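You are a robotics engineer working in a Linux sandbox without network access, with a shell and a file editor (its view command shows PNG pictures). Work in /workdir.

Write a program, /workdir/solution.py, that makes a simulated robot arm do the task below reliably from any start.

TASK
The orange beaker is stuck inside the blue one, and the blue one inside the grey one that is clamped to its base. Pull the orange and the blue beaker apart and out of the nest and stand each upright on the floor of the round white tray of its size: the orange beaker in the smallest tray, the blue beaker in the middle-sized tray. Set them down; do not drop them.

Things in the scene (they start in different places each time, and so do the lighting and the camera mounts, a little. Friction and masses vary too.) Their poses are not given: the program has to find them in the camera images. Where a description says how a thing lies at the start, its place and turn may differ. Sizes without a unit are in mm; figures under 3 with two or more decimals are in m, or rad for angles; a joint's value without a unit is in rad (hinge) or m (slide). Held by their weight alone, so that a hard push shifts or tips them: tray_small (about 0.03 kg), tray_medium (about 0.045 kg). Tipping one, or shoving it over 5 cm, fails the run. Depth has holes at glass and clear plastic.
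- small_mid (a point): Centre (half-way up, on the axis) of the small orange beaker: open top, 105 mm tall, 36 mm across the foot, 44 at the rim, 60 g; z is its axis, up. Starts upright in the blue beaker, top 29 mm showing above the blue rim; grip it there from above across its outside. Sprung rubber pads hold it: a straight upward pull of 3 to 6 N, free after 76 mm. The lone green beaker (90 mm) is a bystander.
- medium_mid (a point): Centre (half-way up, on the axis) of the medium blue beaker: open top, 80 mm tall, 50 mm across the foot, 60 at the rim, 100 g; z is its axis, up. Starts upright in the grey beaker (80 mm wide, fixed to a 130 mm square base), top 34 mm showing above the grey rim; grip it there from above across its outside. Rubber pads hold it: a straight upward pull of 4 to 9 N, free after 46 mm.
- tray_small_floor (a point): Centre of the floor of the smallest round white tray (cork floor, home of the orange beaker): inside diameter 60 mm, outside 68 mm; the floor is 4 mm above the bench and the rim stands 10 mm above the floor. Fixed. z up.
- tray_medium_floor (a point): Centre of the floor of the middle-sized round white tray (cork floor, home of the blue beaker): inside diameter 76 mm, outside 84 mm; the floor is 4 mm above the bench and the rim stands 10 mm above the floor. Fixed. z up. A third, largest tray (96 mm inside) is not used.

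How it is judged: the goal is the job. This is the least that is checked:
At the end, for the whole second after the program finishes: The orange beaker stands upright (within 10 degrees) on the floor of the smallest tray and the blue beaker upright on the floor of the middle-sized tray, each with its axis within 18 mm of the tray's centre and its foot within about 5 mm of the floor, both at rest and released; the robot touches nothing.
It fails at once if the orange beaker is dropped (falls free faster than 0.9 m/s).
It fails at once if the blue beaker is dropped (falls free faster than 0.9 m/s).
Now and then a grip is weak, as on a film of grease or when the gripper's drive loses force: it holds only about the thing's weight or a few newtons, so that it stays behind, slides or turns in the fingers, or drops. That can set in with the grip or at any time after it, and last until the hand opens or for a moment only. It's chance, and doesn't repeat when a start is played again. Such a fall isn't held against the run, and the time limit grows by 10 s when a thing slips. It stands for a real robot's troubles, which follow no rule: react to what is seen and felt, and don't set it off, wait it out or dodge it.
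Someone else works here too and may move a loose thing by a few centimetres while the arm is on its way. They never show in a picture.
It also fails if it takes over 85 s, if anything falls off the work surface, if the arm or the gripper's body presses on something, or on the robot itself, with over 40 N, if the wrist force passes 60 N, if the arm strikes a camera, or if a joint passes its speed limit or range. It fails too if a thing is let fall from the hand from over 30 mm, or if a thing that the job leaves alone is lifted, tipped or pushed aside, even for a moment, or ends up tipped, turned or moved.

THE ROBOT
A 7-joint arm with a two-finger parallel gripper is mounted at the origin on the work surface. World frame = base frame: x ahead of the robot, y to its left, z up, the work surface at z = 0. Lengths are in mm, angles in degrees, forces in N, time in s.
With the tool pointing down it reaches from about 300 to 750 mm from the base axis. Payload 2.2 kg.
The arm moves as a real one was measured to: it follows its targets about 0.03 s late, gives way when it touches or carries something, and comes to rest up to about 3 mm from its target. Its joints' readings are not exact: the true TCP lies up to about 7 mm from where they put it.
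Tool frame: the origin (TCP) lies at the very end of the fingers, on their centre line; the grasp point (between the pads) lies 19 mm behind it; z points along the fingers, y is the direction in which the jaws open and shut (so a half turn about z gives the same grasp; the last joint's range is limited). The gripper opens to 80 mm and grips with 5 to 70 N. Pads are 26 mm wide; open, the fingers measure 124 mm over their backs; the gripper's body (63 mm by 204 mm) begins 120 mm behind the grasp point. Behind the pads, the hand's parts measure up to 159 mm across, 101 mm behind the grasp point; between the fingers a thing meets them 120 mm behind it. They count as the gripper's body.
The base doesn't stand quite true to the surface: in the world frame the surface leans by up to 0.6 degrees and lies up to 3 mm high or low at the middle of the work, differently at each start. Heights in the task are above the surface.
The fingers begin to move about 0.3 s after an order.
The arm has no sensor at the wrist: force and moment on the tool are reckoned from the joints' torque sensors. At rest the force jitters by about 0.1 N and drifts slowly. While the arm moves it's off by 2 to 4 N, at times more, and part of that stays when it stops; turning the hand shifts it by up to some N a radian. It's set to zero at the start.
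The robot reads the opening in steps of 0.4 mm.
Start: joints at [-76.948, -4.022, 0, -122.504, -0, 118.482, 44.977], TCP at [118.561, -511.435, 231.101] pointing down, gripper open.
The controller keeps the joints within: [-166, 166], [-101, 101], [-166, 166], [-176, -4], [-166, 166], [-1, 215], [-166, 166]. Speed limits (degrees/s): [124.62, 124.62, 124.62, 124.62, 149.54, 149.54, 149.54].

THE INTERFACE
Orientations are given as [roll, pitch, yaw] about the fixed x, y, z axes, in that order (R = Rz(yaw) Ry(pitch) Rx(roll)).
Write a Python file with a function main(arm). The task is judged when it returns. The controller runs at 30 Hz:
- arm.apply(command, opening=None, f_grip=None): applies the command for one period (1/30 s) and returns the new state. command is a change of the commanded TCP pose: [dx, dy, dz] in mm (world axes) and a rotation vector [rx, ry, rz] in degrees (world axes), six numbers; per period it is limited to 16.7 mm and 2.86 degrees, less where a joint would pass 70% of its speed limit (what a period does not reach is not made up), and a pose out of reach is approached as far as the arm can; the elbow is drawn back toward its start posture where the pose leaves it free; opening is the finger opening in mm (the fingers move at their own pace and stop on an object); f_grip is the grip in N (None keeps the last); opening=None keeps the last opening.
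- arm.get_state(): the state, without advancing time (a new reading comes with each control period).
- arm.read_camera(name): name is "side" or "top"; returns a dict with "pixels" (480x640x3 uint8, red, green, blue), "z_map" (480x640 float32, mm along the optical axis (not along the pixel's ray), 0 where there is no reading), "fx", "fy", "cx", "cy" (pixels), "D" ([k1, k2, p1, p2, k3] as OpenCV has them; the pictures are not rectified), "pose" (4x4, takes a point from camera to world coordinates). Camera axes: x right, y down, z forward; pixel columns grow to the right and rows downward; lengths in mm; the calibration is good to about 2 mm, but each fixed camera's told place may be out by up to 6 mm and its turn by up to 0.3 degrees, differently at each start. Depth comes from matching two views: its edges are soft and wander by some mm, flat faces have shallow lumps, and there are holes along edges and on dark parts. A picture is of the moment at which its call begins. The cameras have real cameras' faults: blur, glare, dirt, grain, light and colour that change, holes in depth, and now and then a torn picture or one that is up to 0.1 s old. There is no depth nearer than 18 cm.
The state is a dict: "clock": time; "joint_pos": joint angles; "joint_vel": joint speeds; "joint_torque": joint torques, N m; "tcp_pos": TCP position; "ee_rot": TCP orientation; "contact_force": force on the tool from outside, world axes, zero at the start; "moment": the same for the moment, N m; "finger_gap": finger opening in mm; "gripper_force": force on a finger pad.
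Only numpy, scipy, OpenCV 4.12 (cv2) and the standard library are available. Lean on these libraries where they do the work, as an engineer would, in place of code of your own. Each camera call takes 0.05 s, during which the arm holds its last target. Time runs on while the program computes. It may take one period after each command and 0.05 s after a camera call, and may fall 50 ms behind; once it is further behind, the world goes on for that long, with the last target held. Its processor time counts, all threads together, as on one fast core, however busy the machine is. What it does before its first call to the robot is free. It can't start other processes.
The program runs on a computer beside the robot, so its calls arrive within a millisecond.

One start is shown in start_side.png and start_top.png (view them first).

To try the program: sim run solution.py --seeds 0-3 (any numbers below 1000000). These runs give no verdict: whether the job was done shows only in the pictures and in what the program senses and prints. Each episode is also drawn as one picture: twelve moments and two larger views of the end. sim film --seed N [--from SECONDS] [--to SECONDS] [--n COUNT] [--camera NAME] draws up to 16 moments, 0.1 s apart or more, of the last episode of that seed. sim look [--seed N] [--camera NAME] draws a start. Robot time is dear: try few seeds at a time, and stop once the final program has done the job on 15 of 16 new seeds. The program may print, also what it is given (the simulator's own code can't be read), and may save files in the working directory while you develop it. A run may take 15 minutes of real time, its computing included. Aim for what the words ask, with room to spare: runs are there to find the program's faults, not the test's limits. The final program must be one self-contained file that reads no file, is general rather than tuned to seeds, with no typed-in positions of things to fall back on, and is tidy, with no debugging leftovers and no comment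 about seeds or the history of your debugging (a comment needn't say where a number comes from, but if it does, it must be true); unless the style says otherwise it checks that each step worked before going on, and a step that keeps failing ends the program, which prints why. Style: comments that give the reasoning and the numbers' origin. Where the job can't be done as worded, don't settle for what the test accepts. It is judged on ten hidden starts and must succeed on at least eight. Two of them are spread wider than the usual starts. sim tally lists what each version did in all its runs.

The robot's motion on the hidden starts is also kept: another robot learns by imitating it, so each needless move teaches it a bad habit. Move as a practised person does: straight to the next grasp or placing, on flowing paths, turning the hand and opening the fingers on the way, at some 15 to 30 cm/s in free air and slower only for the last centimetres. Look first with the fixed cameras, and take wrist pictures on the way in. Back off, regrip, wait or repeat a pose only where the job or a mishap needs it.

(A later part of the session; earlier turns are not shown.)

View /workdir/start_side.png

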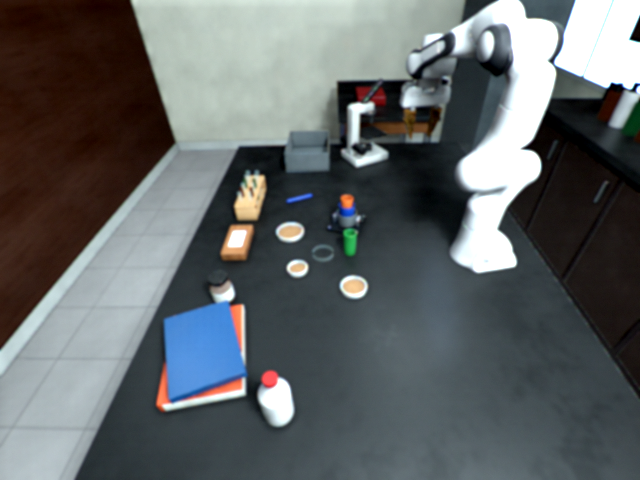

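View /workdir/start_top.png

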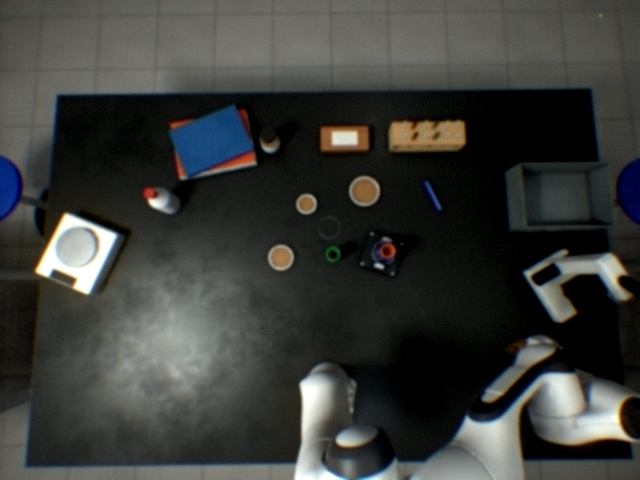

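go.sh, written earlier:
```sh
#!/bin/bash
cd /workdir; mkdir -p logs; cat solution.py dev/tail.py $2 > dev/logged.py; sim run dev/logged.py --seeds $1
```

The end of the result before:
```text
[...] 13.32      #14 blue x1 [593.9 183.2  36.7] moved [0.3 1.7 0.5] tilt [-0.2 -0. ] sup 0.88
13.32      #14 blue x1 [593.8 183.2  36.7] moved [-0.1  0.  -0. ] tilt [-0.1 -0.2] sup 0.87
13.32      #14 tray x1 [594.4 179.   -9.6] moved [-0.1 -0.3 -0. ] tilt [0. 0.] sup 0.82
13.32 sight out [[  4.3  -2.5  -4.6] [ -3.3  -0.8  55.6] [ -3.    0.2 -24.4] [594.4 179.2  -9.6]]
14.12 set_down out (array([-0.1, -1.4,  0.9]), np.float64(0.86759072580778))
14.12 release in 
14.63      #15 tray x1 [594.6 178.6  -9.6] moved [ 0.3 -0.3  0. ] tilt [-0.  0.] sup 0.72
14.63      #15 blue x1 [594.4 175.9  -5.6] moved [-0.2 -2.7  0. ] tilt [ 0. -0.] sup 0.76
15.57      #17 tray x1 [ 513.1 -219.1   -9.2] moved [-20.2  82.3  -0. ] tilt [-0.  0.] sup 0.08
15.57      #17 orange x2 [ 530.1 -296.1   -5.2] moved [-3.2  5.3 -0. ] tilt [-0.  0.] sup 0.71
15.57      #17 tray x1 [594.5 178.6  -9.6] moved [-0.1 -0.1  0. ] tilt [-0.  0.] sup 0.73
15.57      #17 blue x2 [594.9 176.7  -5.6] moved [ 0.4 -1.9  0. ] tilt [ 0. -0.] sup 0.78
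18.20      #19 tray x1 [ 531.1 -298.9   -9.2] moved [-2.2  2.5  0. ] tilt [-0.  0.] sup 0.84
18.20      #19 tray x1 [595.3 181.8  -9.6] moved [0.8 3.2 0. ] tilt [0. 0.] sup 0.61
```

```bash
cd /workdir && cat > dev/ends.py <<'E'
import sys,glob;sys.path.insert(0,'.');sys.path.insert(0,'dev')
from solution import *
from rep import load
from show import sheet
T=[]
for n in sorted(glob.glob('logs/*.pkl')):
    L=load(n[:-4]);tr=[f for f in L['fits'] if f[2]==WHITE_TINT][-2:]
    for f in tr:
      for nm,st,sh in L['pics'][-2:]:
        v=View(nm,sh);u0,v0=(v.project(f[5][0][None]+[0,0,30])[0,:2]-[28,28]).astype(int)
        im=v.pixels[v0:v0+56,u0:u0+56,::-1].astype(float);im=255*(im/im.max())**.8
        T.append(cv2.resize(im.astype(np.uint8),None,fx=6,fy=6,interpolation=cv2.INTER_CUBIC))
sheet(T,4)
E
python dev/ends.py
```

View /workdir/pics/a.png

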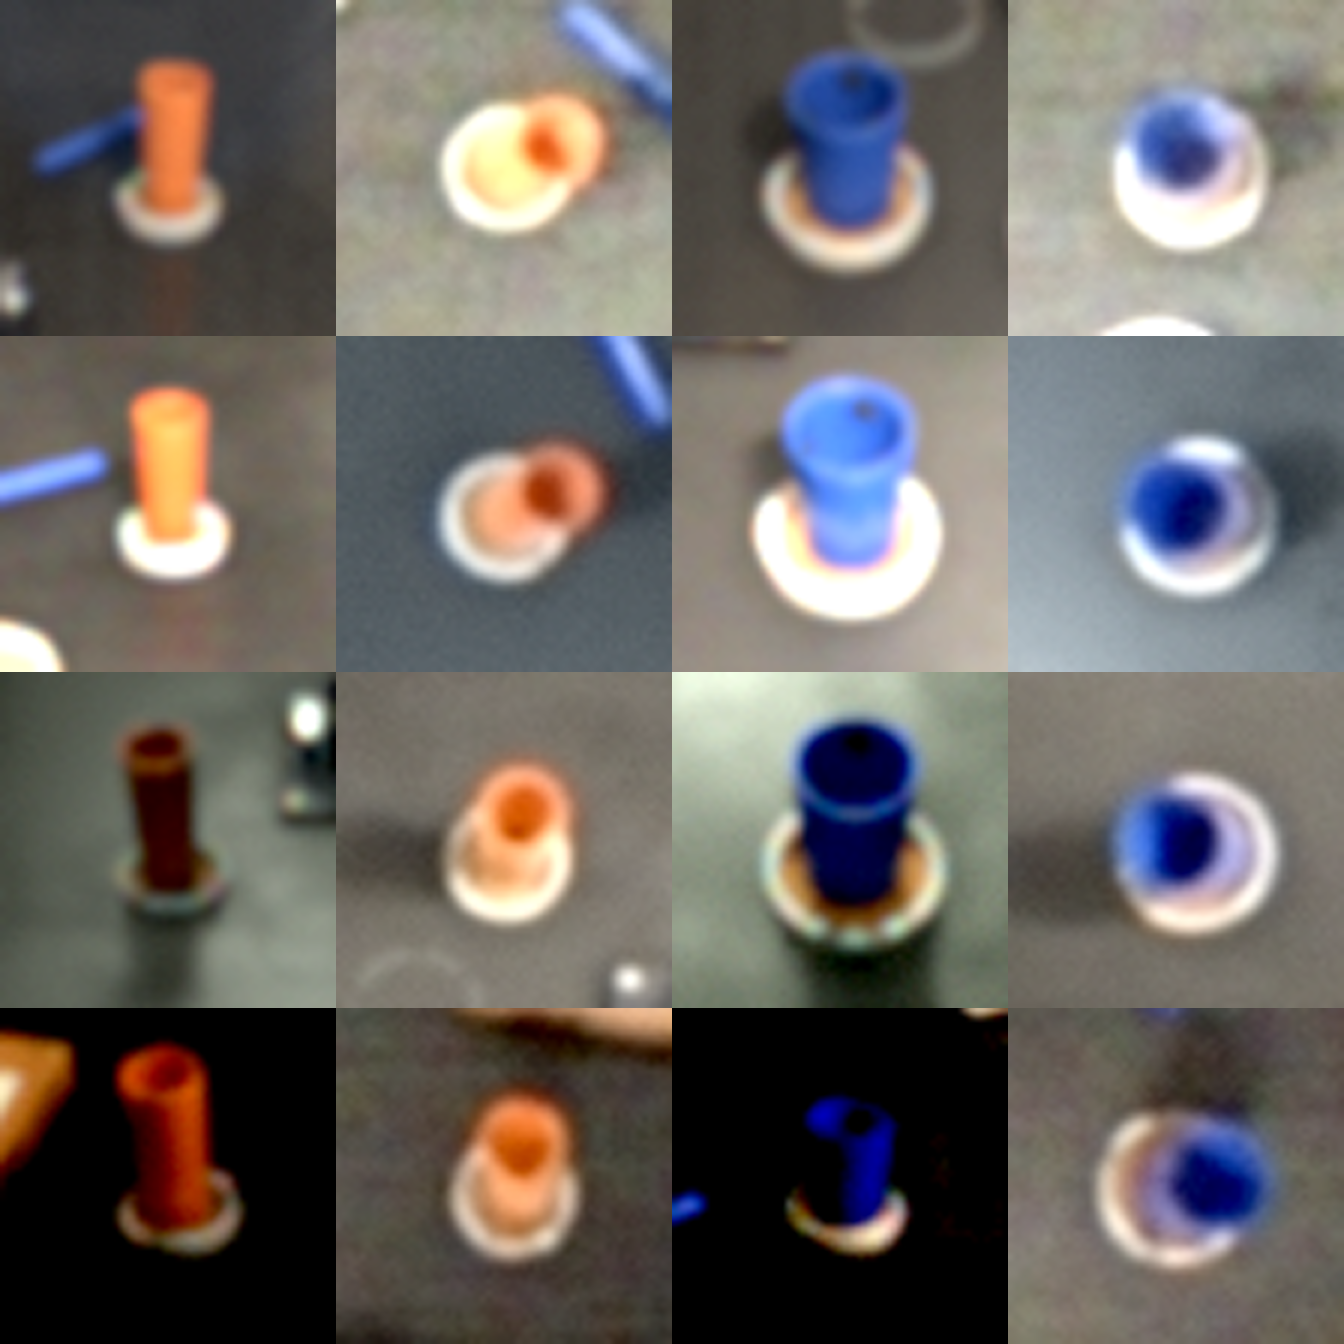

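```bash
cd /workdir && python dev/rep.py logs/r_1799226847558353662 | grep -v '#' ; mv logs/* old/; dev/go.sh 6,12,13 dev/d2.py
```

```text
logs/r_1799226847558353662
0.38 pick in 
3.62 sight out [[  1.1  -3.6   3.9] [572.8  71.8  20.6]]
4.95 grip out (40.596000000000004, 34.9999803156563, array([ 0.8, -0.9,  0.9]), array([ 1.1, -3.6,  3.9]))
4.95 carry in 
7.52 sight out [[  -0.6   -3.2    1.8] [  -2.4    0.2   84.3] [  -1.9    0.5  -20.7] [ 526.6 -285.3   -2. ]]
8.42 set_down out (array([ 0.1, -1.2,  0.3]), np.float64(0.25179946914661855))
8.42 release in 
8.93 pick in 
11.07 sight out [[  1.2  -3.4   4.8] [574.   70.8  15.8]]
12.33 grip out (56.516000000000005, 35.00000689557055, array([-0.5, -0.7,  1.8]), array([ 1.2, -3.4,  4.8]))
12.33 carry in 
14.47 sight out [[  2.6  -4.1   3.6] [ -3.6  -2.3  50.8] [ -2.8  -0.1 -29.1] [482.  270.1   3.8]]
15.17 set_down out (array([-0.6, -0.8,  3.9]), np.float64(3.928403018444044))
15.17 release in 
16.65 recover in 
19.63 search out (array([ 526.5, -288.5,    2. ]), array([-0., -0.,  1.]))
19.84 search out (array([ 526.8, -288.7,    2. ]), array([-0., -0.,  1.]))
seed 6: ran (27.07 s, 0.88 s of it while the program computed)
  peaks (forces smoothed over 0.04 s; joint_speed as a share of its limit): {'wrist_N': 9.19, 'joint_speed': 0.52}
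  printed:
    letting go at 11.775
    12.4 s, blue beaker: the beaker slipped out of the fingers.
    Done: both beakers are seen standing in their trays.
    logs/r_1799226933644329726 end 25.775
seed 12: ran (16.52 s, 1.0 s of it while the program computed)
  peaks (forces smoothed over 0.04 s; joint_speed as a share of its limit): {'wrist_N': 7.57, 'joint_speed': 0.35}
  printed:
    letting go at 10.9083
    11.6 s, blue beaker: the beaker slipped out of the fingers.
    Stopped: the blue beaker is out of reach.
    logs/r_1799226917393102312 end 15.2167
seed 13: ran (50.43 s, 2.58 s of it while the program computed)
  peaks (forces smoothed over 0.04 s; joint_speed as a share of its limit): {'wrist_N': 9.62, 'joint_speed': 0.53}; upsets: ['tray_small was moved 32 mm at 7.0 s']
  printed:
    letting go at 13.6917
    14.4 s, blue beaker: the beaker slipped out of the fingers.
    19.5 s, blue beaker: a finger came down on something.
    24.5 s, blue beaker: a finger came down on something.
    29.7 s, blue beaker: a finger came down on something.
    34.9 s, blue beaker: a finger came down on something.
    Done: both beakers are seen standing in their trays.
    logs/r_1799226965732835077 end 49.1333
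seed 6 drawn, picture: /workdir/pics/film_37_6.png
seed 12 drawn, picture: /workdir/pics/film_37_12.png
seed 13 drawn, picture: /workdir/pics/film_37_13.png
3 run
```

```bash
cd /workdir && python dev/rep.py old/r_1799226847558353662 | awk '$1>15 && $1<17.5'; python dev/rep.py logs/r_1799226917393102312 logs/r_1799226965732835077 | grep -v '#'
```

View /workdir/pics/film_37_12.png

View /workdir/pics/film_37_13.png

```text
15.17 set_down out (array([-0.6, -0.8,  3.9]), np.float64(3.928403018444044))
15.17 release in 
15.68      #15 tray x1 [482.6 271.    3.8] moved [ 0.6  1.1 -0. ] tilt [-0. -0.] sup 0.80
15.68      #15 blue x1 [482.  267.3   7.8] moved [-0.7 -3.7  0. ] tilt [-0. -0.] sup 0.65
16.65      #17 tray x1 [ 529.1 -286.2   -2. ] moved [ 2.4 -0.8  0. ] tilt [ 0. -0.] sup 0.11
16.65      #17 orange x2 [ 527.2 -278.7    2. ] moved [ 0.5  6.7 -0. ] tilt [-0.  0.] sup 0.18
16.65      #17 tray x1 [482.6 271.2   3.8] moved [-0.   0.2 -0. ] tilt [ 0. -0.] sup 0.82
16.65      #17 blue x2 [481.5 267.6   7.8] moved [-1.1 -3.6  0. ] tilt [-0. -0.] sup 0.69
16.65 recover in 
17.28      #19 tray x1 [ 529.6 -288.4   -2. ] moved [ 2.9 -3.  -0. ] tilt [-0. -0.] sup 0.25
17.28      #19 orange x2 [ 530.1 -278.4    2. ] moved [ 3.4  7.  -0. ] tilt [0. 0.] sup 0.15
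17.38      #21 tray x1 [ 528.6 -289.1   -2. ] moved [ 1.9 -3.7  0. ] tilt [-0. -0.] sup 0.15
17.38      #21 orange x2 [ 525.3 -280.4    2. ] moved [-1.5  5.  -0. ] tilt [-0. -0.] sup 0.43
logs/r_1799226917393102312
0.36 pick in 
2.86 sight out [[   4.2   -0.5    9.1] [ 528.5 -160.    24.5]]
4.26 grip out (40.19800000000001, 35.00000988467946, array([-1.9,  1.2, -0.1]), array([ 4.2, -0.5,  9.1]))
4.26 carry in 
6.19 sight out [[  4.7  -1.1   8.3] [  1.8   0.1  86.9] [  1.6   0.5 -18.1] [656.1 -36.8   6.4]]
7.09 set_down out (array([-0.1, -1.2, -1.7]), np.float64(-1.7393575449217877))
7.09 release in 
7.61 pick in 
9.04 sight out [[   4.8   -1.6    8.2] [ 528.8 -160.6   20.6]]
10.28 grip out (56.118, 34.99996890066541, array([-1.9,  1.2, -0.2]), array([ 4.8, -1.6,  8.2]))
10.28 carry in 
11.61 recover in 
14.53 search out (array([510.8,  -5. ,  28.5]), array([-0.3,  0.9,  0.1]))
14.78 search out (array([511. ,  -5.8,  28. ]), array([-0.3,  0.9,  0.1]))
14.78 pick in 
logs/r_1799226965732835077
0.38 pick in 
4.16 sight out [[  0.6  -4.    4.2] [392.  297.4  24.4]]
5.53 grip out (40.19800000000001, 35.00007029331755, array([-0.6, -0.5,  3.2]), array([ 0.6, -4. ,  4.2]))
5.53 carry in 
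7.96 sight out [[ -0.1  -5.    5.6] [  0.5  -0.1  89.4] [ -0.    0.8 -15.5] [672.5 150.9   3. ]]
8.56 sight out [[ -0.3  -5.2   5.8] [ -0.4   0.7  87.6] [ -0.8   0.8 -17.4] [673.4 150.6   3. ]]
9.36 set_down out (array([-0.2, -1.3,  1. ]), np.float64(1.0212497310521087))
9.36 release in 
9.88 pick in 
11.86 sight out [[  0.4  -3.9   4.3] [390.9 297.1  20.5]]
13.06 grip out (56.516000000000005, 35.00000413565431, array([-0.6, -0.5,  4.6]), array([ 0.4, -3.9,  4.3]))
13.06 carry in 
14.39 recover in 
17.23 search out (array([452.1, 139.9,  28.3]), array([ 0.3, -0.9,  0.1]))
17.48 search out (array([451.8, 140.5,  27.9]), array([ 0.3, -0.9,  0.1]))
17.48 pick in 
19.51 recover in 
22.48 search out (array([451.7, 140. ,  27.9]), array([ 0.4, -0.9,  0.1]))
22.73 search out (array([451.7, 140.4,  28.2]), array([ 0.4, -0.9,  0.1]))
22.73 pick in 
24.52 recover in 
27.46 search out (array([451.5, 139.7,  27.6]), array([ 0.4, -0.9,  0.1]))
27.66 search out (array([452. , 140. ,  27.3]), array([ 0.3, -0.9,  0.1]))
27.66 pick in 
29.68 recover in 
32.73 search out (array([451.6, 139.8,  27.9]), array([ 0.4, -0.9,  0.1]))
32.93 search out (array([451.5, 140.5,  28.1]), array([ 0.4, -0.9,  0.1]))
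32.98 pick in 
34.88 recover in 
37.98 search out (array([451.6, 140. ,  27.6]), array([ 0.4, -0.9,  0.1]))
38.33 search out (array([451.9, 140.6,  27.9]), array([ 0.4, -0.9,  0.1]))
38.33 pick in 
40.51 sight out [[ -1.2  -5.    5.3] [451.4 141.   29.1]]
41.91 grip out (52.53600000000001, 34.915607690345496, array([ 2.7, -1.4,  2. ]), array([-1.2, -5. ,  5.3]))
41.91 carry in 
46.17 sight out [[  -3.3   -4.5    4.5] [ -27.4   -4.6   10.5] [  46.4   -2.3  -20.2] [ 549.9 -130.7    3.4]]
47.34 set_down out (array([ 1. ,  0.2, -0.7]), np.float64(-0.6581793973594152))
47.34 release in
```

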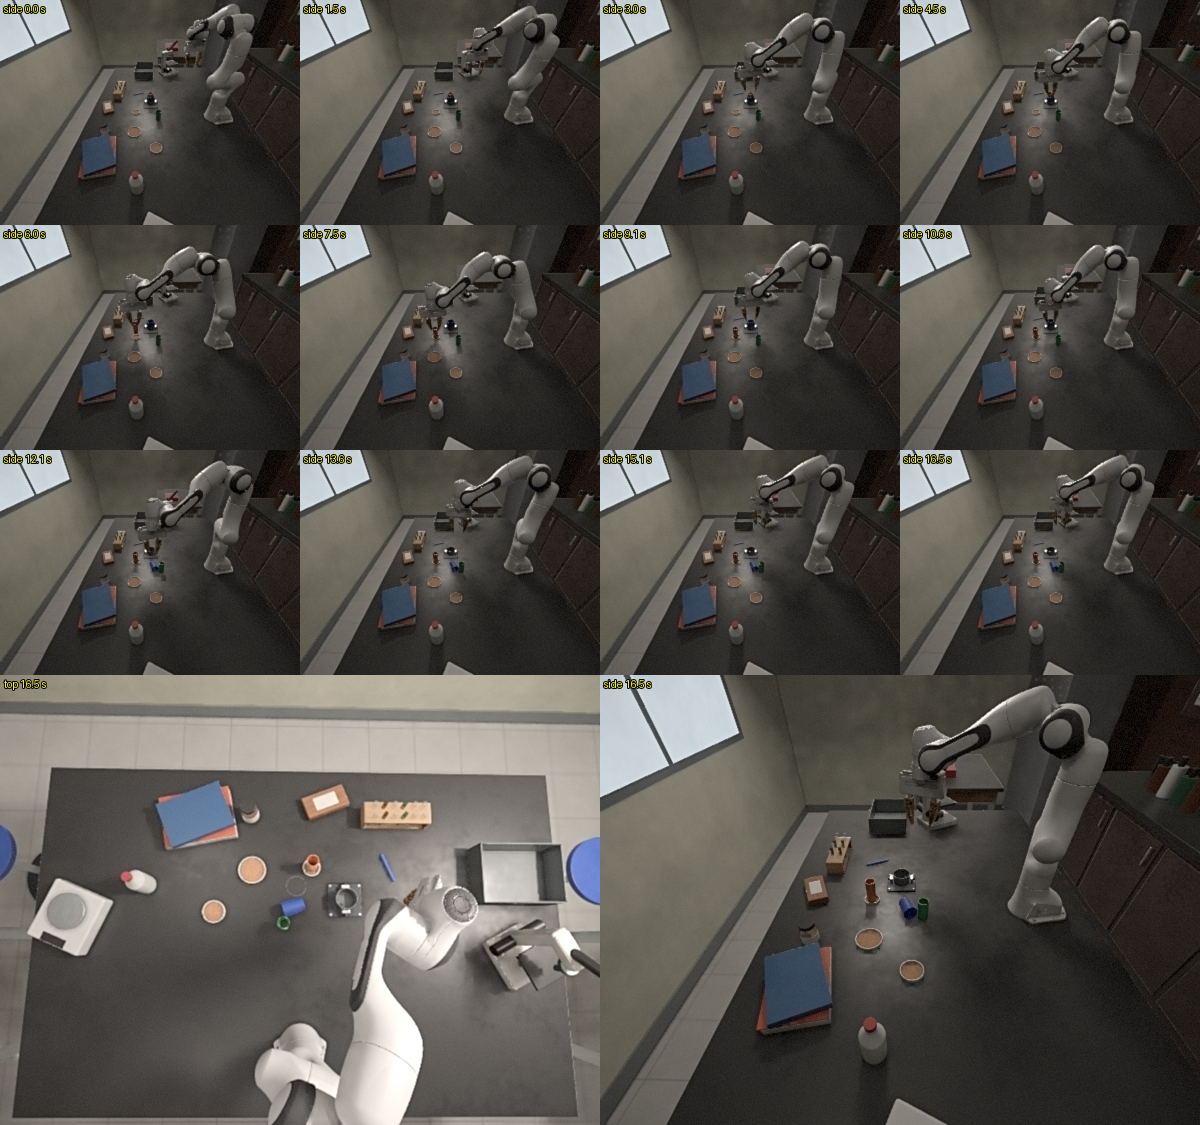

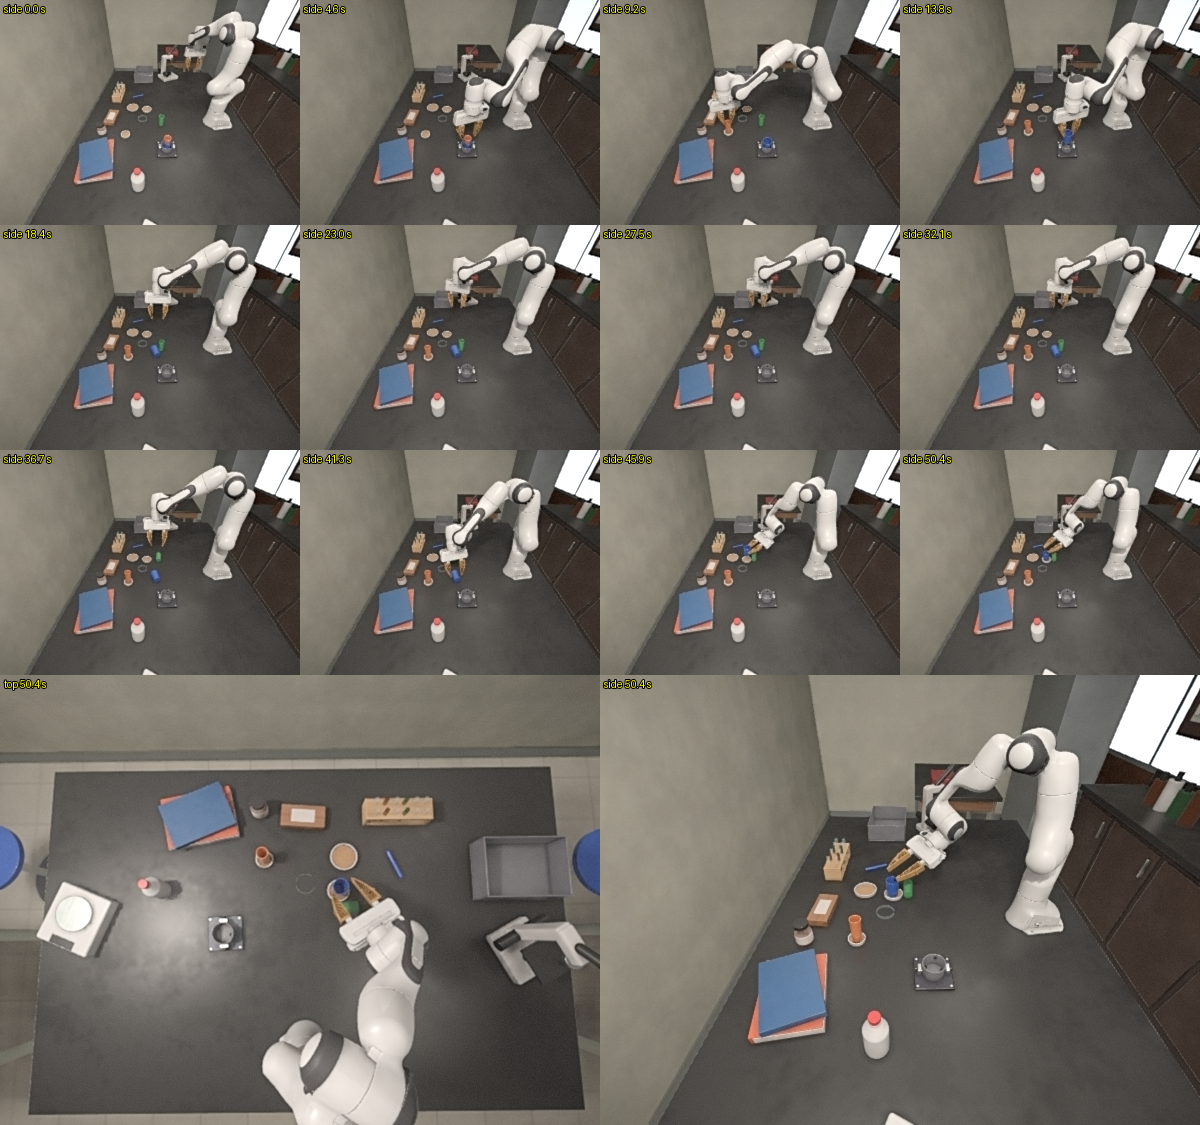

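```bash
cd /workdir && cat > /tmp/e.py <<'E'
import sys;sys.path.insert(0,'dev')
from ed import edit
s=open('solution.py').read()
a=s.index("    def skyline_without(self, beaker):");b=s.index("# ---------------------------------------------------------------- the arm")
edit((s[a:b],'''    def skyline(self, ignore):
        """A map of the heights of all things but the beaker `ignore`."""
        skyline = self.obstacles.copy()
        for beaker, (foot, rot) in self.beakers.items():
            if beaker != ignore:
                p = beaker_solid(beaker).corners @ rot.T + foot
                outline = cv2.convexHull(np.int32(self.cells(p)[::-1]).T.copy())
                inside = cv2.fillConvexPoly(np.zeros(self.CELLS, np.uint8), outline, 1)
                skyline = np.maximum(skyline, inside * np.float32(self.bench.height(p).max()))
        return skyline

    def intrusion(self, points, spare, ignore):
        """How deep each set of points dips into the skyline widened by `spare` cells."""
        widened = cv2.dilate(self.skyline(ignore), np.ones((2 * spare + 1,) * 2, np.uint8))
        return (widened[self.cells(points)] - self.bench.height(points)).max(axis=-1)


'''),
("""        self.skyline = np.zeros(self.CELLS, np.float32)
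""","""        self.obstacles = np.zeros(self.CELLS, np.float32)
        grey = ring(40, self.outer_rim(BLUE)) + self.nest * [1, 1, 0]
        self.obstacles[self.cells(grey)] = self.bench.height(grey)
"""),
('''        """Raise the skyline, a map of heights, to whatever the depth shows besides the robot."""
        for view in views:
            points, mask = self.raised(view, TALLEST)
            p = points[mask]
            p = p[length(p[:, :2] - hand.pos[:2]) > 110]
            np.maximum.at(self.skyline, self.cells(p), self.bench.height(p))
''','''        """Map the heights of whatever the depth shows besides the robot and the two beakers."""
        for view in views:
            points, mask = self.raised(view, TALLEST)
            p = points[mask]
            p = p[length(p[:, :2] - hand.pos[:2]) > 110]
            for beaker, (foot, _) in self.beakers.items():
                p = p[length(p[:, :2] - foot[:2]) > beaker.rim / 2 + 20]
            np.maximum.at(self.obstacles, self.cells(p), self.bench.height(p))
'''),
("""(p[:, 2] < 600)]
            np.maximum.at(self.skyline,""","""(p[:, 2] < 600)]
            np.maximum.at(self.obstacles,"""),
("cv2.dilate(self.skyline_without(beaker), np","cv2.dilate(self.skyline(beaker), np"),
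("        scene.skyline = scene.skyline_without(beaker)\n",""),
("        scene.add(beaker, Pose(scene.floor(beaker), UPRIGHT))\n",""),
("        scene.add(beaker, pose)\n","        scene.beakers[beaker] = pose\n"),
("    def rank(self, poses, start_rot, ignore=None, dislike=0):","    def intrusion(self, probes, poses, spare):\n        points = np.array([probes @ rot.T + pos + self.offset for pos, rot in poses])\n        return self.scene.intrusion(points, spare, self.beaker)\n\n    def rank(self, poses, start_rot, dislike=0):"),
("""    def placed(self, probes, poses):
        return np.array([probes @ rot.T + pos + self.offset for pos, rot in poses])

""",""),
("""        probes = self.placed(hand_probes(WIDE_OPEN), poses)
        hits, grazes = (np.maximum(0, self.scene.intrusion(probes, spare, ignore)) for spare in (0, 1))
""","""        hits, grazes = (np.maximum(0, self.intrusion(hand_probes(WIDE_OPEN), poses, spare))
                        for spare in (0, 1))
"""),
("    def route(self, start, goal, probes, margin):","    def route(self, start, goal, probes, margin):"),
("self.scene.intrusion(self.placed(probes, zip(line, rots)), spare=2)","self.intrusion(probes, zip(line, rots), spare=2)"),
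("self.scene.intrusion(wrists - 75 * UP, spare=7)","self.scene.intrusion(wrists - 75 * UP, 7, self.beaker)"),
("self.rank(poses, now, beaker)","self.rank(poses, now)"),
("self.rank(poses, now, beaker, np","self.rank(poses, now, np"),
("""    def cells(self, points):""",'''    def shows_gone(self, views, beaker):
        """Whether a camera sees through the place of the beaker's upper half; hidden is not gone."""
        foot, rot = self.beakers[beaker]
        upper = Solid(beaker_solid(beaker).corners, beaker.height / 2, beaker.height - 2)
        for view in views:
            points, read = upper.surface(view, foot, rot)
            beyond = read - (points @ rot.T + foot - view.origin) @ view.rot[:, 2]
            if len(beyond) > 20 and np.median(beyond) > 40:
                return True
        return False

    def cells(self, points):'''),
("""            doubtful = [b for b in (ORANGE, BLUE) if not self.scene.shows_home(views, b)]
            todo = [b for b in doubtful if not self.recover(b)]
""","""            todo = [b for b in (ORANGE, BLUE) if self.scene.shows_gone(views, b) and not self.recover(b)]
"""),
("Done: both beakers are seen standing in their trays.","Done: each beaker was seen standing in its tray."),
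)
E
python /tmp/e.py; grep -n "beaker" solution.py | sed -n '/def grasps/,$p' | head -100
```

```text
878:    def grasps(self, beaker):
879:        """Hand poses, best first, that grip the beaker where it now is."""
880:        foot, rot = self.scene.beakers[beaker]
884:            pos = foot + axis * (beaker.height - beaker.shows + GRIP_MARGIN) - self.offset
889:            raise Failure(f"the {beaker.name} beaker has landed upside down")
890:        # A fallen beaker is best gripped a little above its middle, with the hand leaning toward the
897:            pos = foot + place * beaker.height * axis + (13 * np.sin(lean) - 8) * UP - self.offset
902:    def placing(self, beaker, held, rot):
903:        """The hand pose, turned as `rot`, that puts the held beaker's foot on its tray's centre."""
904:        return Pose(self.scene.floor(beaker) - self.offset - rot @ held.pos, rot)
906:    def plan_carry(self, beaker, held, start, joints, hover=HOVER, margin=CARRY_MARGIN,
911:        goals = [self.placing(beaker, held, turn(np.radians(yaw) * UP) @ level)
913:        load = np.vstack([ring(beaker.rim / 2, z, 8) for z in (0, beaker.height / 2, beaker.height)])
914:        probes = np.vstack([hand_probes(beaker.rim), load @ held.rot.T + held.pos])
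921:    def plan_grasp(self, beaker):
923:        foot, rot = self.scene.beakers[beaker]
924:        for allowance, goal in product(JOINT_ALLOWANCES, self.untried(self.grasps(beaker))):
930:            if tilt_of(rot[:, 2]) < 20 or self.plan_carry(beaker, held, poses[-1], track[-2],
933:        raise Failure(f"the {beaker.name} beaker is out of reach")
971:    def measure_grasp(self, view, beaker):
972:        """The hand's offset and the beaker's foot; what is hidden keeps its last value."""
973:        foot, rot = self.scene.beakers[beaker]
974:        if self.scene.is_nested(beaker, foot):
975:            found = fit([view], beaker_model(beaker, nested=True), foot, slack=(2, 2, 1))
977:            # A loose beaker is most likely where it was, but may have rolled or been moved.
978:            found = max((fit([view], beaker_model(beaker), foot, rot, slack=20, reach=reach)
982:    def measure_placing(self, view, beaker):
983:        """The hand's offset, and the beaker's foot and rim in the tool frame, for it may have slid
986:        model, turned = beaker_model(beaker), rot @ held.rot
993:        return (offset, held.pos, held.pos + beaker.height * held.rot[:, 2],
994:                self.scene.track_tray([view], beaker.tray))
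998:    def pick(self, beaker):
999:        goal, plan = self.plan_grasp(beaker)
1002:            goal = self.reach(beaker, goal)
1008:        self.hand.opening = beaker.foot - 15
1010:        self.grip(beaker)
1012:    def reach(self, beaker, goal):
1015:        foot, rot = scene.beakers[beaker]
1016:        top = (beaker_solid(beaker).corners @ rot.T + foot)[:, 2].max()
1020:        offset, seen = self.sight(goal, gate, lambda view: self.measure_grasp(view, beaker))
1022:        self.offset, scene.beakers[beaker] = offset, Pose(seen, rot)
1031:    def grip(self, beaker):
1032:        """Use the closing time for a new look round, then check that the gap fits the beaker."""
1035:        scene.track_tray(views, beaker.tray)
1045:        if not beaker.foot - 7 < hand.gap < beaker.rim + 2:
1046:            raise Mishap(f"the fingers stopped at {hand.gap:.0f} mm, which is not the beaker")
1048:        # The flat pads bring the beaker's axis into the plane half-way between them.
1049:        foot, rot = in_frame(scene.beakers[beaker], self.seen_hand())
1052:    def carry(self, beaker):
1053:        """Pull straight up until the beaker is free, go over to the tray and aim at its floor."""
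1055:        foot, gate = scene.beakers[beaker].pos, TRAY_HEIGHT - TRAY_FLOOR + GATE
1056:        stuck = scene.outer_rim(beaker) - foot[2] if scene.is_nested(beaker, foot) else 0
1058:        found = self.plan_carry(beaker, self.held, start, hand.joints)
1064:            self.offset, foot, rim, _ = self.sight(goal, gate, lambda v: self.measure_placing(v, beaker))
1066:            aimed = self.placing(beaker, self.held, goal.rot)
1070:            # The tray has been moved or the beaker has shifted in the fingers: go over and re-aim.
1071:            found = self.plan_carry(beaker, self.held, hand.lead, hand.joints, gate + 5, GATE)
1072:        raise Mishap("the beaker will not stay over the tray")
1074:    def set_down(self, beaker, goal):
1077:        floor = self.scene.floor(beaker)
1078:        self.scene.beakers[beaker] = Pose(floor, UPRIGHT)
1079:        self.exit_z = floor[2] - self.offset[2] + beaker.height + 2 * GATE
1081:        # A slippery grip may slide down the standing beaker unfelt: 10 mm past the floor will do.
1085:    def release(self, beaker):
1090:            if hand.gap > beaker.rim + 6:
1094:        if not scene.shows_home([self.side_view()], beaker):
1095:            raise Mishap("the beaker is not seen standing in its tray")
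1097:    def place(self, beaker):
1100:                goal = self.carry(beaker)
1103:                early = self.set_down(beaker, goal)
1108:                return self.release(beaker)
1112:                self.report(beaker, mishap)
1113:        raise Failure(f"the {beaker.name} beaker, still in the hand, cannot be set down")
1115:    def report(self, beaker, mishap):
1116:        print(f"{self.hand.state['clock']:.1f} s, {beaker.name} beaker: {mishap}.")
1118:    def recover(self, beaker):
1119:        """Open, get clear and find where the beaker has got to; True if that is its tray."""
1124:        pose = self.look_close(beaker) or self.look_close(beaker) or self.look_around(beaker)
1125:        scene.beakers[beaker] = pose
1126:        return scene.is_home(beaker, pose)
1128:    def look_close(self, beaker):
1129:        """The beaker's pose if it has stayed in the nest or stands in its tray."""
1131:        if scene.shows_home(views, beaker):
1132:            return Pose(scene.floor(beaker), UPRIGHT)
1133:        return scene.search_nest(views, beaker, self.seen_hand())
1135:    def look_around(self, beaker):
1136:        """The pose of a fallen beaker, once two looks agree, for it may still be rolling."""
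1141:            pose = self.scene.search(views, beaker, self.seen_hand())
1143:                self.scene.track_tray(views, beaker.tray)
1148:        raise Failure(f"the {beaker.name} beaker is nowhere to be seen at rest")
1161:    def transfer(self, beaker):
1164:                self.pick(beaker)
1165:                return self.place(beaker)
1167:                self.report(beaker, mishap)
1168:            if self.recover(beaker):
1170:        raise Failure(f"the {beaker.name} beaker failed {GRIPS} times")
1175:            for beaker in todo:
1176:                self.transfer(beaker)
1183:        raise Failure("the beakers do not stay in their trays")
1193:        print("Done: each beaker was seen standing in its tray.")
```

```bash
cd /workdir && cat > /tmp/e.py <<'E'
import sys;sys.path.insert(0,'dev')
from ed import edit
edit(
("""Fit = namedtuple("Fit", "pos rot support")
""","""Fit = namedtuple("Fit", "pos rot support")
# What a path must lift over things: points in the tool frame, by how much, and the beaker carried.
Bulk = namedtuple("Bulk", "probes margin load")
"""),
("""        grey = ring(40, self.outer_rim(BLUE)) + self.nest * [1, 1, 0]
""","""        grey = np.vstack([ring(r, self.outer_rim(BLUE)) for r in (10, 25, 40)]) + self.nest * [1, 1, 0]
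"""),
("""    def intrusion(self, probes, poses, spare):
""","""    def intrusion(self, probes, poses, spare, ignore):
"""),
("self.scene.intrusion(points, spare, self.beaker)","self.scene.intrusion(points, spare, ignore)"),
("def rank(self, poses, start_rot, dislike=0):","def rank(self, beaker, poses, start_rot, dislike=0):"),
("self.intrusion(hand_probes(WIDE_OPEN), poses, spare))","self.intrusion(hand_probes(WIDE_OPEN), poses, spare, beaker))"),
("self.rank(poses, now)","self.rank(beaker, poses, now)"),
("self.rank(poses, now, np","self.rank(beaker, poses, now, np"),
('''    def route(self, start, goal, probes, margin):
        """Poses from start to goal on the shortest arc that clears the skyline by `margin`."""''',
'''    def route(self, start, goal, bulk):
        """Poses from start to goal on the shortest arc that clears the skyline."""'''),
("self.intrusion(probes, zip(line, rots), spare=2)","self.intrusion(bulk.probes, zip(line, rots), 2, bulk.load)"),
("np.maximum(0, dips + margin)","np.maximum(0, dips + bulk.margin)"),
("def plan(self, start, joints, goal, hover, probes, margin, allowance):","def plan(self, start, joints, goal, hover, bulk, allowance):"),
("self.route(start, above, probes, margin)","self.route(start, above, bulk)"),
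("7, self.beaker)","7, bulk.load)"),
("""        probes = np.vstack([hand_probes(beaker.rim), load @ held.rot.T + held.pos])
        for allowance, goal in product(allowances, self.untried(self.rank(goals, start.rot))):
            found = self.plan(start, joints, goal, hover, probes, margin, allowance)
""","""        bulk = Bulk(np.vstack([hand_probes(beaker.rim), load @ held.rot.T + held.pos]), margin, beaker)
        for allowance, goal in product(allowances, self.untried(self.rank(beaker, goals, start.rot))):
            found = self.plan(start, joints, goal, hover, bulk, allowance)
"""),
("hand_probes(WIDE_OPEN), GATE, allowance)","Bulk(hand_probes(WIDE_OPEN), GATE, None), allowance)"),
("""        self.hand.follow(self.route(start, goal, hand_probes(WIDE_OPEN), CARRY_MARGIN), TRAVEL_SPEED)
""","""        bulk = Bulk(hand_probes(WIDE_OPEN), CARRY_MARGIN, None)
        self.hand.follow(self.route(start, goal, bulk), TRAVEL_SPEED)
"""),
)
E
python /tmp/e.py
cat > dev/t14.py <<'E'
import sys,glob,pickle,time;sys.path.insert(0,'.');sys.path.insert(0,'dev')
import solution as S
from solution import *
from rep import load
np.set_printoptions(precision=1,suppress=True,linewidth=220)
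class A:
    def __init__(s,P):s.P=list(P);s.st=P[0][1]
    def get_state(s):return s.st
    def read_camera(s,n):return s.P.pop(0)[2]
ims=[]
for n in sys.argv[1:]:
    L=load(n);P=L['pics'];j=Job(A(P));sc=j.scene
    t,_,_,(pos,ax)=[e for e in L['ev'] if e[1]=='search' and e[3] is not None][1]
    st=[s[2] for s in L['steps'] if s[2]['clock']<=t][-1];j.hand.state=st;j.hand.command=j.hand.pose;j.hand.freeze()
    j.offset=[e for e in L['ev'] if e[1]=='grip' and e[3] is not None][0][3][3]
    sc.beakers[ORANGE]=Pose(sc.floor(ORANGE),UPRIGHT);sc.beakers[BLUE]=Pose(pos,stand_up(ax).T)
    print(n,pos,ax,sc.trays)
    for g in j.grasps(BLUE):
        h=[j.intrusion(hand_probes(80),[g],s,BLUE)[0] for s in (0,1)]
        f=j.plan(j.departure(),j.hand.joints,g,58,Bulk(hand_probes(80),GATE,None),3);c=None
        if f:
            held=in_frame(Pose(pos-j.offset,sc.beakers[BLUE].rot),g);c=j.plan_carry(BLUE,held,f[0][-1],f[1][-2],allowances=[3])
        print('  lean %.0f place %.0f side %d hits %.0f %.0f'%(tilt_of(-g.rot[:,2]),(g.pos+j.offset-pos)@ax,np.sign(g.rot[0,1]),*h),bool(f),bool(c))
    im=cv2.applyColorMap(np.clip(sc.skyline(None)*1.5,0,255).astype(np.uint8)[30:110,10:150],cv2.COLORMAP_JET);ims.append(cv2.resize(im,None,fx=6,fy=6,interpolation=0)[::-1,::-1])
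cv2.imwrite('pics/a.png',np.vstack(ims))
E
python dev/t14.py logs/r_1799226917393102312 logs/r_1799226965732835077
```

View /workdir/pics/a.png

```text
logs/r_1799226917393102312 [511.   -5.8  28. ] [-0.3  0.9  0.1] {68: array([652.7, -37.2,   6.4]), 84: array([480.8, 331.8,   2.9]), 104: array([641.5, 190.8,   4.9])}
  lean 56 place 64 side -1 hits 56 64 False False
  lean 56 place 64 side 1 hits 56 64 False False
  lean 43 place 48 side -1 hits 57 65 False False
  lean 43 place 48 side 1 hits 57 65 False False
  lean 56 place 32 side -1 hits 57 65 False False
  lean 56 place 32 side 1 hits 57 65 False False
  lean 56 place 48 side -1 hits 58 65 False False
  lean 56 place 48 side 1 hits 58 65 False False
  lean 43 place 64 side -1 hits 63 65 False False
  lean 30 place 64 side -1 hits 62 65 False False
  lean 22 place 64 side -1 hits 62 65 False False
  lean 43 place 64 side 1 hits 63 65 False False
  lean 30 place 64 side 1 hits 62 65 False False
  lean 22 place 64 side 1 hits 62 65 False False
  lean 30 place 48 side -1 hits 64 65 False False
  lean 43 place 32 side -1 hits 64 66 False False
  lean 22 place 48 side -1 hits 64 65 False False
  lean 30 place 32 side -1 hits 64 66 False False
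  lean 22 place 32 side -1 hits 64 66 False False
  lean 30 place 48 side 1 hits 64 65 False False
  lean 43 place 32 side 1 hits 64 66 False False
  lean 22 place 48 side 1 hits 64 65 False False
  lean 30 place 32 side 1 hits 64 66 False False
  lean 22 place 32 side 1 hits 64 66 False False
logs/r_1799226965732835077 [451.8 140.5  27.9] [ 0.3 -0.9  0.1] {68: array([690.6, 178. ,   2.9]), 84: array([ 548.7, -131.6,    3.4]), 104: array([ 680.5, -154.5,    2.2])}
  lean 22 place 32 side -1 hits 61 73 True True
  lean 22 place 32 side 1 hits 61 73 False False
  lean 30 place 32 side -1 hits 62 73 True True
  lean 30 place 32 side 1 hits 62 73 False False
  lean 43 place 32 side -1 hits 63 73 True True
  lean 43 place 32 side 1 hits 63 73 False False
  lean 43 place 64 side -1 hits 65 69 True True
  lean 30 place 64 side -1 hits 65 69 True True
  lean 56 place 64 side -1 hits 65 69 True True
  lean 22 place 64 side -1 hits 65 69 True True
  lean 43 place 64 side 1 hits 65 69 False False
  lean 30 place 64 side 1 hits 65 69 False False
  lean 56 place 64 side 1 hits 65 69 False False
  lean 22 place 64 side 1 hits 65 69 False False
  lean 56 place 32 side -1 hits 65 73 True True
  lean 56 place 32 side 1 hits 65 73 False False
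  lean 30 place 48 side -1 hits 67 69 True True
  lean 22 place 48 side -1 hits 67 69 True True
  lean 30 place 48 side 1 hits 67 69 False False
  lean 22 place 48 side 1 hits 67 69 False False
  lean 43 place 48 side -1 hits 69 72 True True
  lean 56 place 48 side -1 hits 69 72 True True
  lean 43 place 48 side 1 hits 69 72 False False
  lean 56 place 48 side 1 hits 69 72 False False
```

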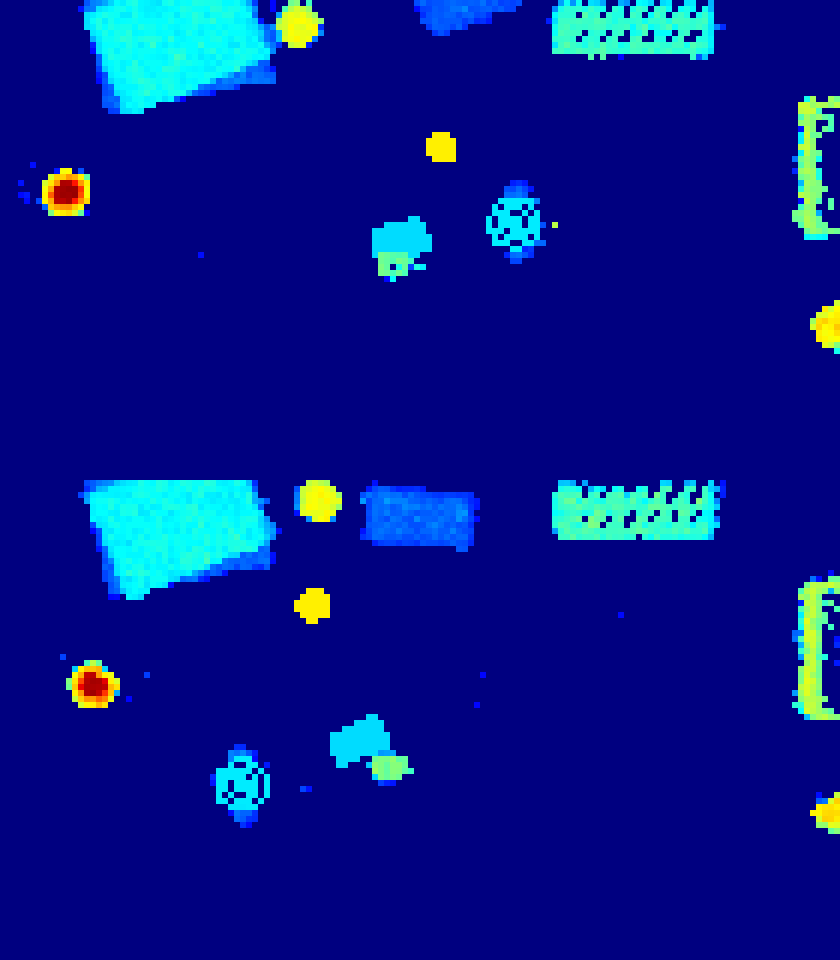

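```bash
cd /workdir && cat > dev/t15.py <<'E'
exec(open('dev/t14.py').read().split("ims=[]")[0])
n='logs/r_1799226917393102312'
L=load(n);P=L['pics'];j=Job(A(P));sc=j.scene
t,_,_,(pos,ax)=[e for e in L['ev'] if e[1]=='search' and e[3] is not None][1]
st=[s[2] for s in L['steps'] if s[2]['clock']<=t][-1];j.hand.state=st;j.hand.command=j.hand.pose;j.hand.freeze()
print(st['joint_pos'],st['tcp_pos'],st['ee_rot'])
sc.beakers[ORANGE]=Pose(sc.floor(ORANGE),UPRIGHT);sc.beakers[BLUE]=Pose(pos,stand_up(ax).T)
for g in j.grasps(BLUE)[2:4]:
    ab=Pose(g.pos+58*UP,g.rot);poses=[*j.route(j.departure(),ab,Bulk(hand_probes(80),GATE,None)),ab,g]
    tr=j.hand.rehearse(poses,j.hand.joints,-1000);print(np.degrees(tr[::4]),np.degrees(tr[-1]))
    w=np.array([kinematics(q)[1] for q in tr[-5:]]);print(w,sc.intrusion(w-75*UP,7,None))
im=cv2.applyColorMap(np.clip(sc.skyline(None)*.4,0,255).astype(np.uint8),cv2.COLORMAP_JET);cv2.imwrite('pics/a.png',cv2.resize(im,None,fx=5,fy=5,interpolation=0)[::-1,::-1])
E
python dev/t15.py
```

View /workdir/pics/a.png

```text
[ -22.8   -4.2  -10.3 -122.8   -1.1  118.9  124.7] [ 438.5 -289.2  230.3] [-179.8   -0.3 -112.3]
[[ -22.8   -4.2  -10.3 -122.8   -1.1  118.9  124.7]
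 [ -20.    -9.5   -2.3 -133.8  -10.9  127.7  133.6]
 [ -16.4  -10.9    5.4 -140.5  -22.   132.9  145.2]
 [ -11.4   -8.3   12.4 -142.7  -34.5  133.5  158.9]
 [  -3.9   -1.5   17.4 -140.5  -46.5  128.8  172.1]
 [   6.2    8.5   19.3 -134.7  -55.8  120.3  181.3]] [   8.7   19.5   15.7 -132.9  -63.6  123.8  191. ]
[[381.8 134.5 397.9]
 [383.3 156.6 388.5]
 [384.3 179.  378.7]
 [387.1 178.  360.1]
 [397.3 176.2 306.8]] -228.53896962915945
[[ -22.8   -4.2  -10.3 -122.8   -1.1  118.9  124.7]
 [ -23.6  -14.7   -3.7 -141.4    1.7  137.6  155.2]
 [ -27.4  -21.    10.5 -156.3   -1.7  156.6  194.9]
 [ -44.7  -24.5   42.1 -161.8  -14.2  166.6  249.2]
 [ -61.6  -31.4   75.9 -155.2  -16.   159.   296.7]
 [ -75.4  -39.8  100.6 -139.1   -6.   140.9  327.3]] [ -86.2  -46.1  114.5 -138.2   -1.4  148.8  330.1]
[[324.6 145.4 362.4]
 [336.9 173.8 355.4]
 [350.  202.  347.9]
 [350.4 201.5 328.3]
 [351.8 199.6 272.6]] -194.78270269141618
```

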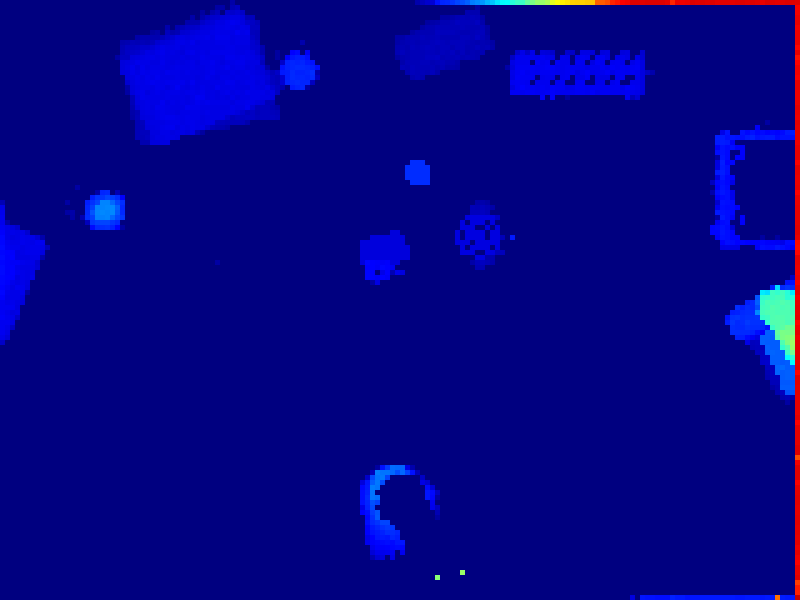

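```bash
cd /workdir && cat > /tmp/e.py <<'E'
import sys;sys.path.insert(0,'dev')
from ed import edit
edit(
('''        """Hand poses, best first: clear of neighbours, then in view, then with little turning."""
''','''        """Hand poses, best first: clear of neighbours, then in view, then with little turning.

        Those that have already failed, or dip into things by more than stray depth could fake
        (25 mm), are left out.
        """
'''),
("""        return [poses[i] for i in np.argsort(costs)]
""","""        return [poses[i] for i in np.argsort(costs) if hits[i] < 25 and not self.has_failed(poses[i])]

    def has_failed(self, pose):
        return any(length(pose.pos - bad.pos) < 10 and degrees_between(pose.rot, bad.rot) < 8
                   for bad in self.blocked)
"""),
("""
    def untried(self, goals):
        return [goal for goal in goals
                if not any(length(goal.pos - bad.pos) < 10 and degrees_between(goal.rot, bad.rot) < 8
                           for bad in self.blocked)]
""",""),
("self.untried(self.rank(beaker, goals, start.rot))","self.rank(beaker, goals, start.rot)"),
("self.untried(self.grasps(beaker))","self.grasps(beaker)"),
("beaker is out of reach\")\n\n    # ---- aiming","beaker is out of reach or too close to other things\")\n\n    # ---- aiming"),
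('''        """Uncover what is under the arm: swing up to 40 degrees toward the start, which hides nothing."""
''','''        """Uncover what is under the arm: swing up to 40 degrees toward the start, which hides nothing.

        The last joint unwinds meanwhile, so that it can turn either way to the next grasp.
        """
'''),
("""        goal = Pose(np.r_[unit((swing""","""        unwind = turn(-np.clip(self.hand.joints[6], *np.radians([-120, 120])) * UP)
        goal = Pose(np.r_[unit((swing"""),
("swing @ stand_up(-start.rot[:, 2]) @ start.rot)","swing @ stand_up(-start.rot[:, 2]) @ start.rot @ unwind)"),
)
E
python /tmp/e.py; mv logs/* old/; dev/go.sh 14,15 dev/d2.py; dev/go.sh 16,17 dev/d1.py
```

```text
seed 14: ran (25.05 s, 0.55 s of it while the program computed)
  peaks (forces smoothed over 0.04 s; joint_speed as a share of its limit): {'wrist_N': 8.2, 'joint_speed': 0.59}
  printed:
    letting go at 11.3583
    12.1 s, blue beaker: the beaker slipped out of the fingers.
    Done: each beaker was seen standing in its tray.
    logs/r_1799227132527935238 end 23.75
seed 15: ran (29.21 s, 0.59 s of it while the program computed)
  peaks (forces smoothed over 0.04 s; joint_speed as a share of its limit): {'wrist_N': 7.52, 'joint_speed': 0.51}
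  printed:
    9.0 s, orange beaker: the beaker is not seen standing in its tray.
    letting go at 13.7417
    14.4 s, blue beaker: the beaker slipped out of the fingers.
    Done: each beaker was seen standing in its tray.
    logs/r_1799227136651109247 end 27.9083
seed 14 drawn, picture: /workdir/pics/film_39_14.png
seed 15 drawn, picture: /workdir/pics/film_39_15.png
2 run
seed 16: ran (28.08 s, 1.02 s of it while the program computed)
  peaks (forces smoothed over 0.04 s; joint_speed as a share of its limit): {'wrist_N': 8.55, 'joint_speed': 0.59}; upsets: ['tray_small was moved 20 mm at 15.0 s']
  printed:
    letting go at 5.875
    6.6 s, orange beaker: the beaker slipped out of the fingers.
    Done: each beaker was seen standing in its tray.
    logs/r_1799227194619245449 end 26.7833
seed 17: ran (31.37 s, 1.09 s of it while the program computed)
  peaks (forces smoothed over 0.04 s; joint_speed as a share of its limit): {'wrist_N': 36.04, 'joint_speed': 0.77}
  printed:
    letting go at 4.2417
    4.9 s, orange beaker: the beaker slipped out of the fingers.
    19.4 s, blue beaker: the fingers stopped at 74 mm, which is not the beaker.
    21.9 s, blue beaker: the fingers stopped at 75 mm, which is not the beaker.
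    24.5 s, blue beaker: the fingers stopped at 74 mm, which is not the beaker.
    27.1 s, blue beaker: the fingers stopped at 74 mm, which is not the beaker.
    29.9 s, blue beaker: the hand met an unexpected force.
    29.9 s, blue beaker: the hand met an unexpected force.
    30.0 s, blue beaker: the hand met an unexpected force.
    30.0 s, blue beaker: the hand met an unexpected force.
    Stopped: the blue beaker, still in the hand, cannot be set down.
    logs/r_1799227196695772854 end 30.075
seed 16 drawn, picture: /workdir/pics/film_41_16.png
seed 17 drawn, picture: /workdir/pics/film_41_17.png
2 run
```

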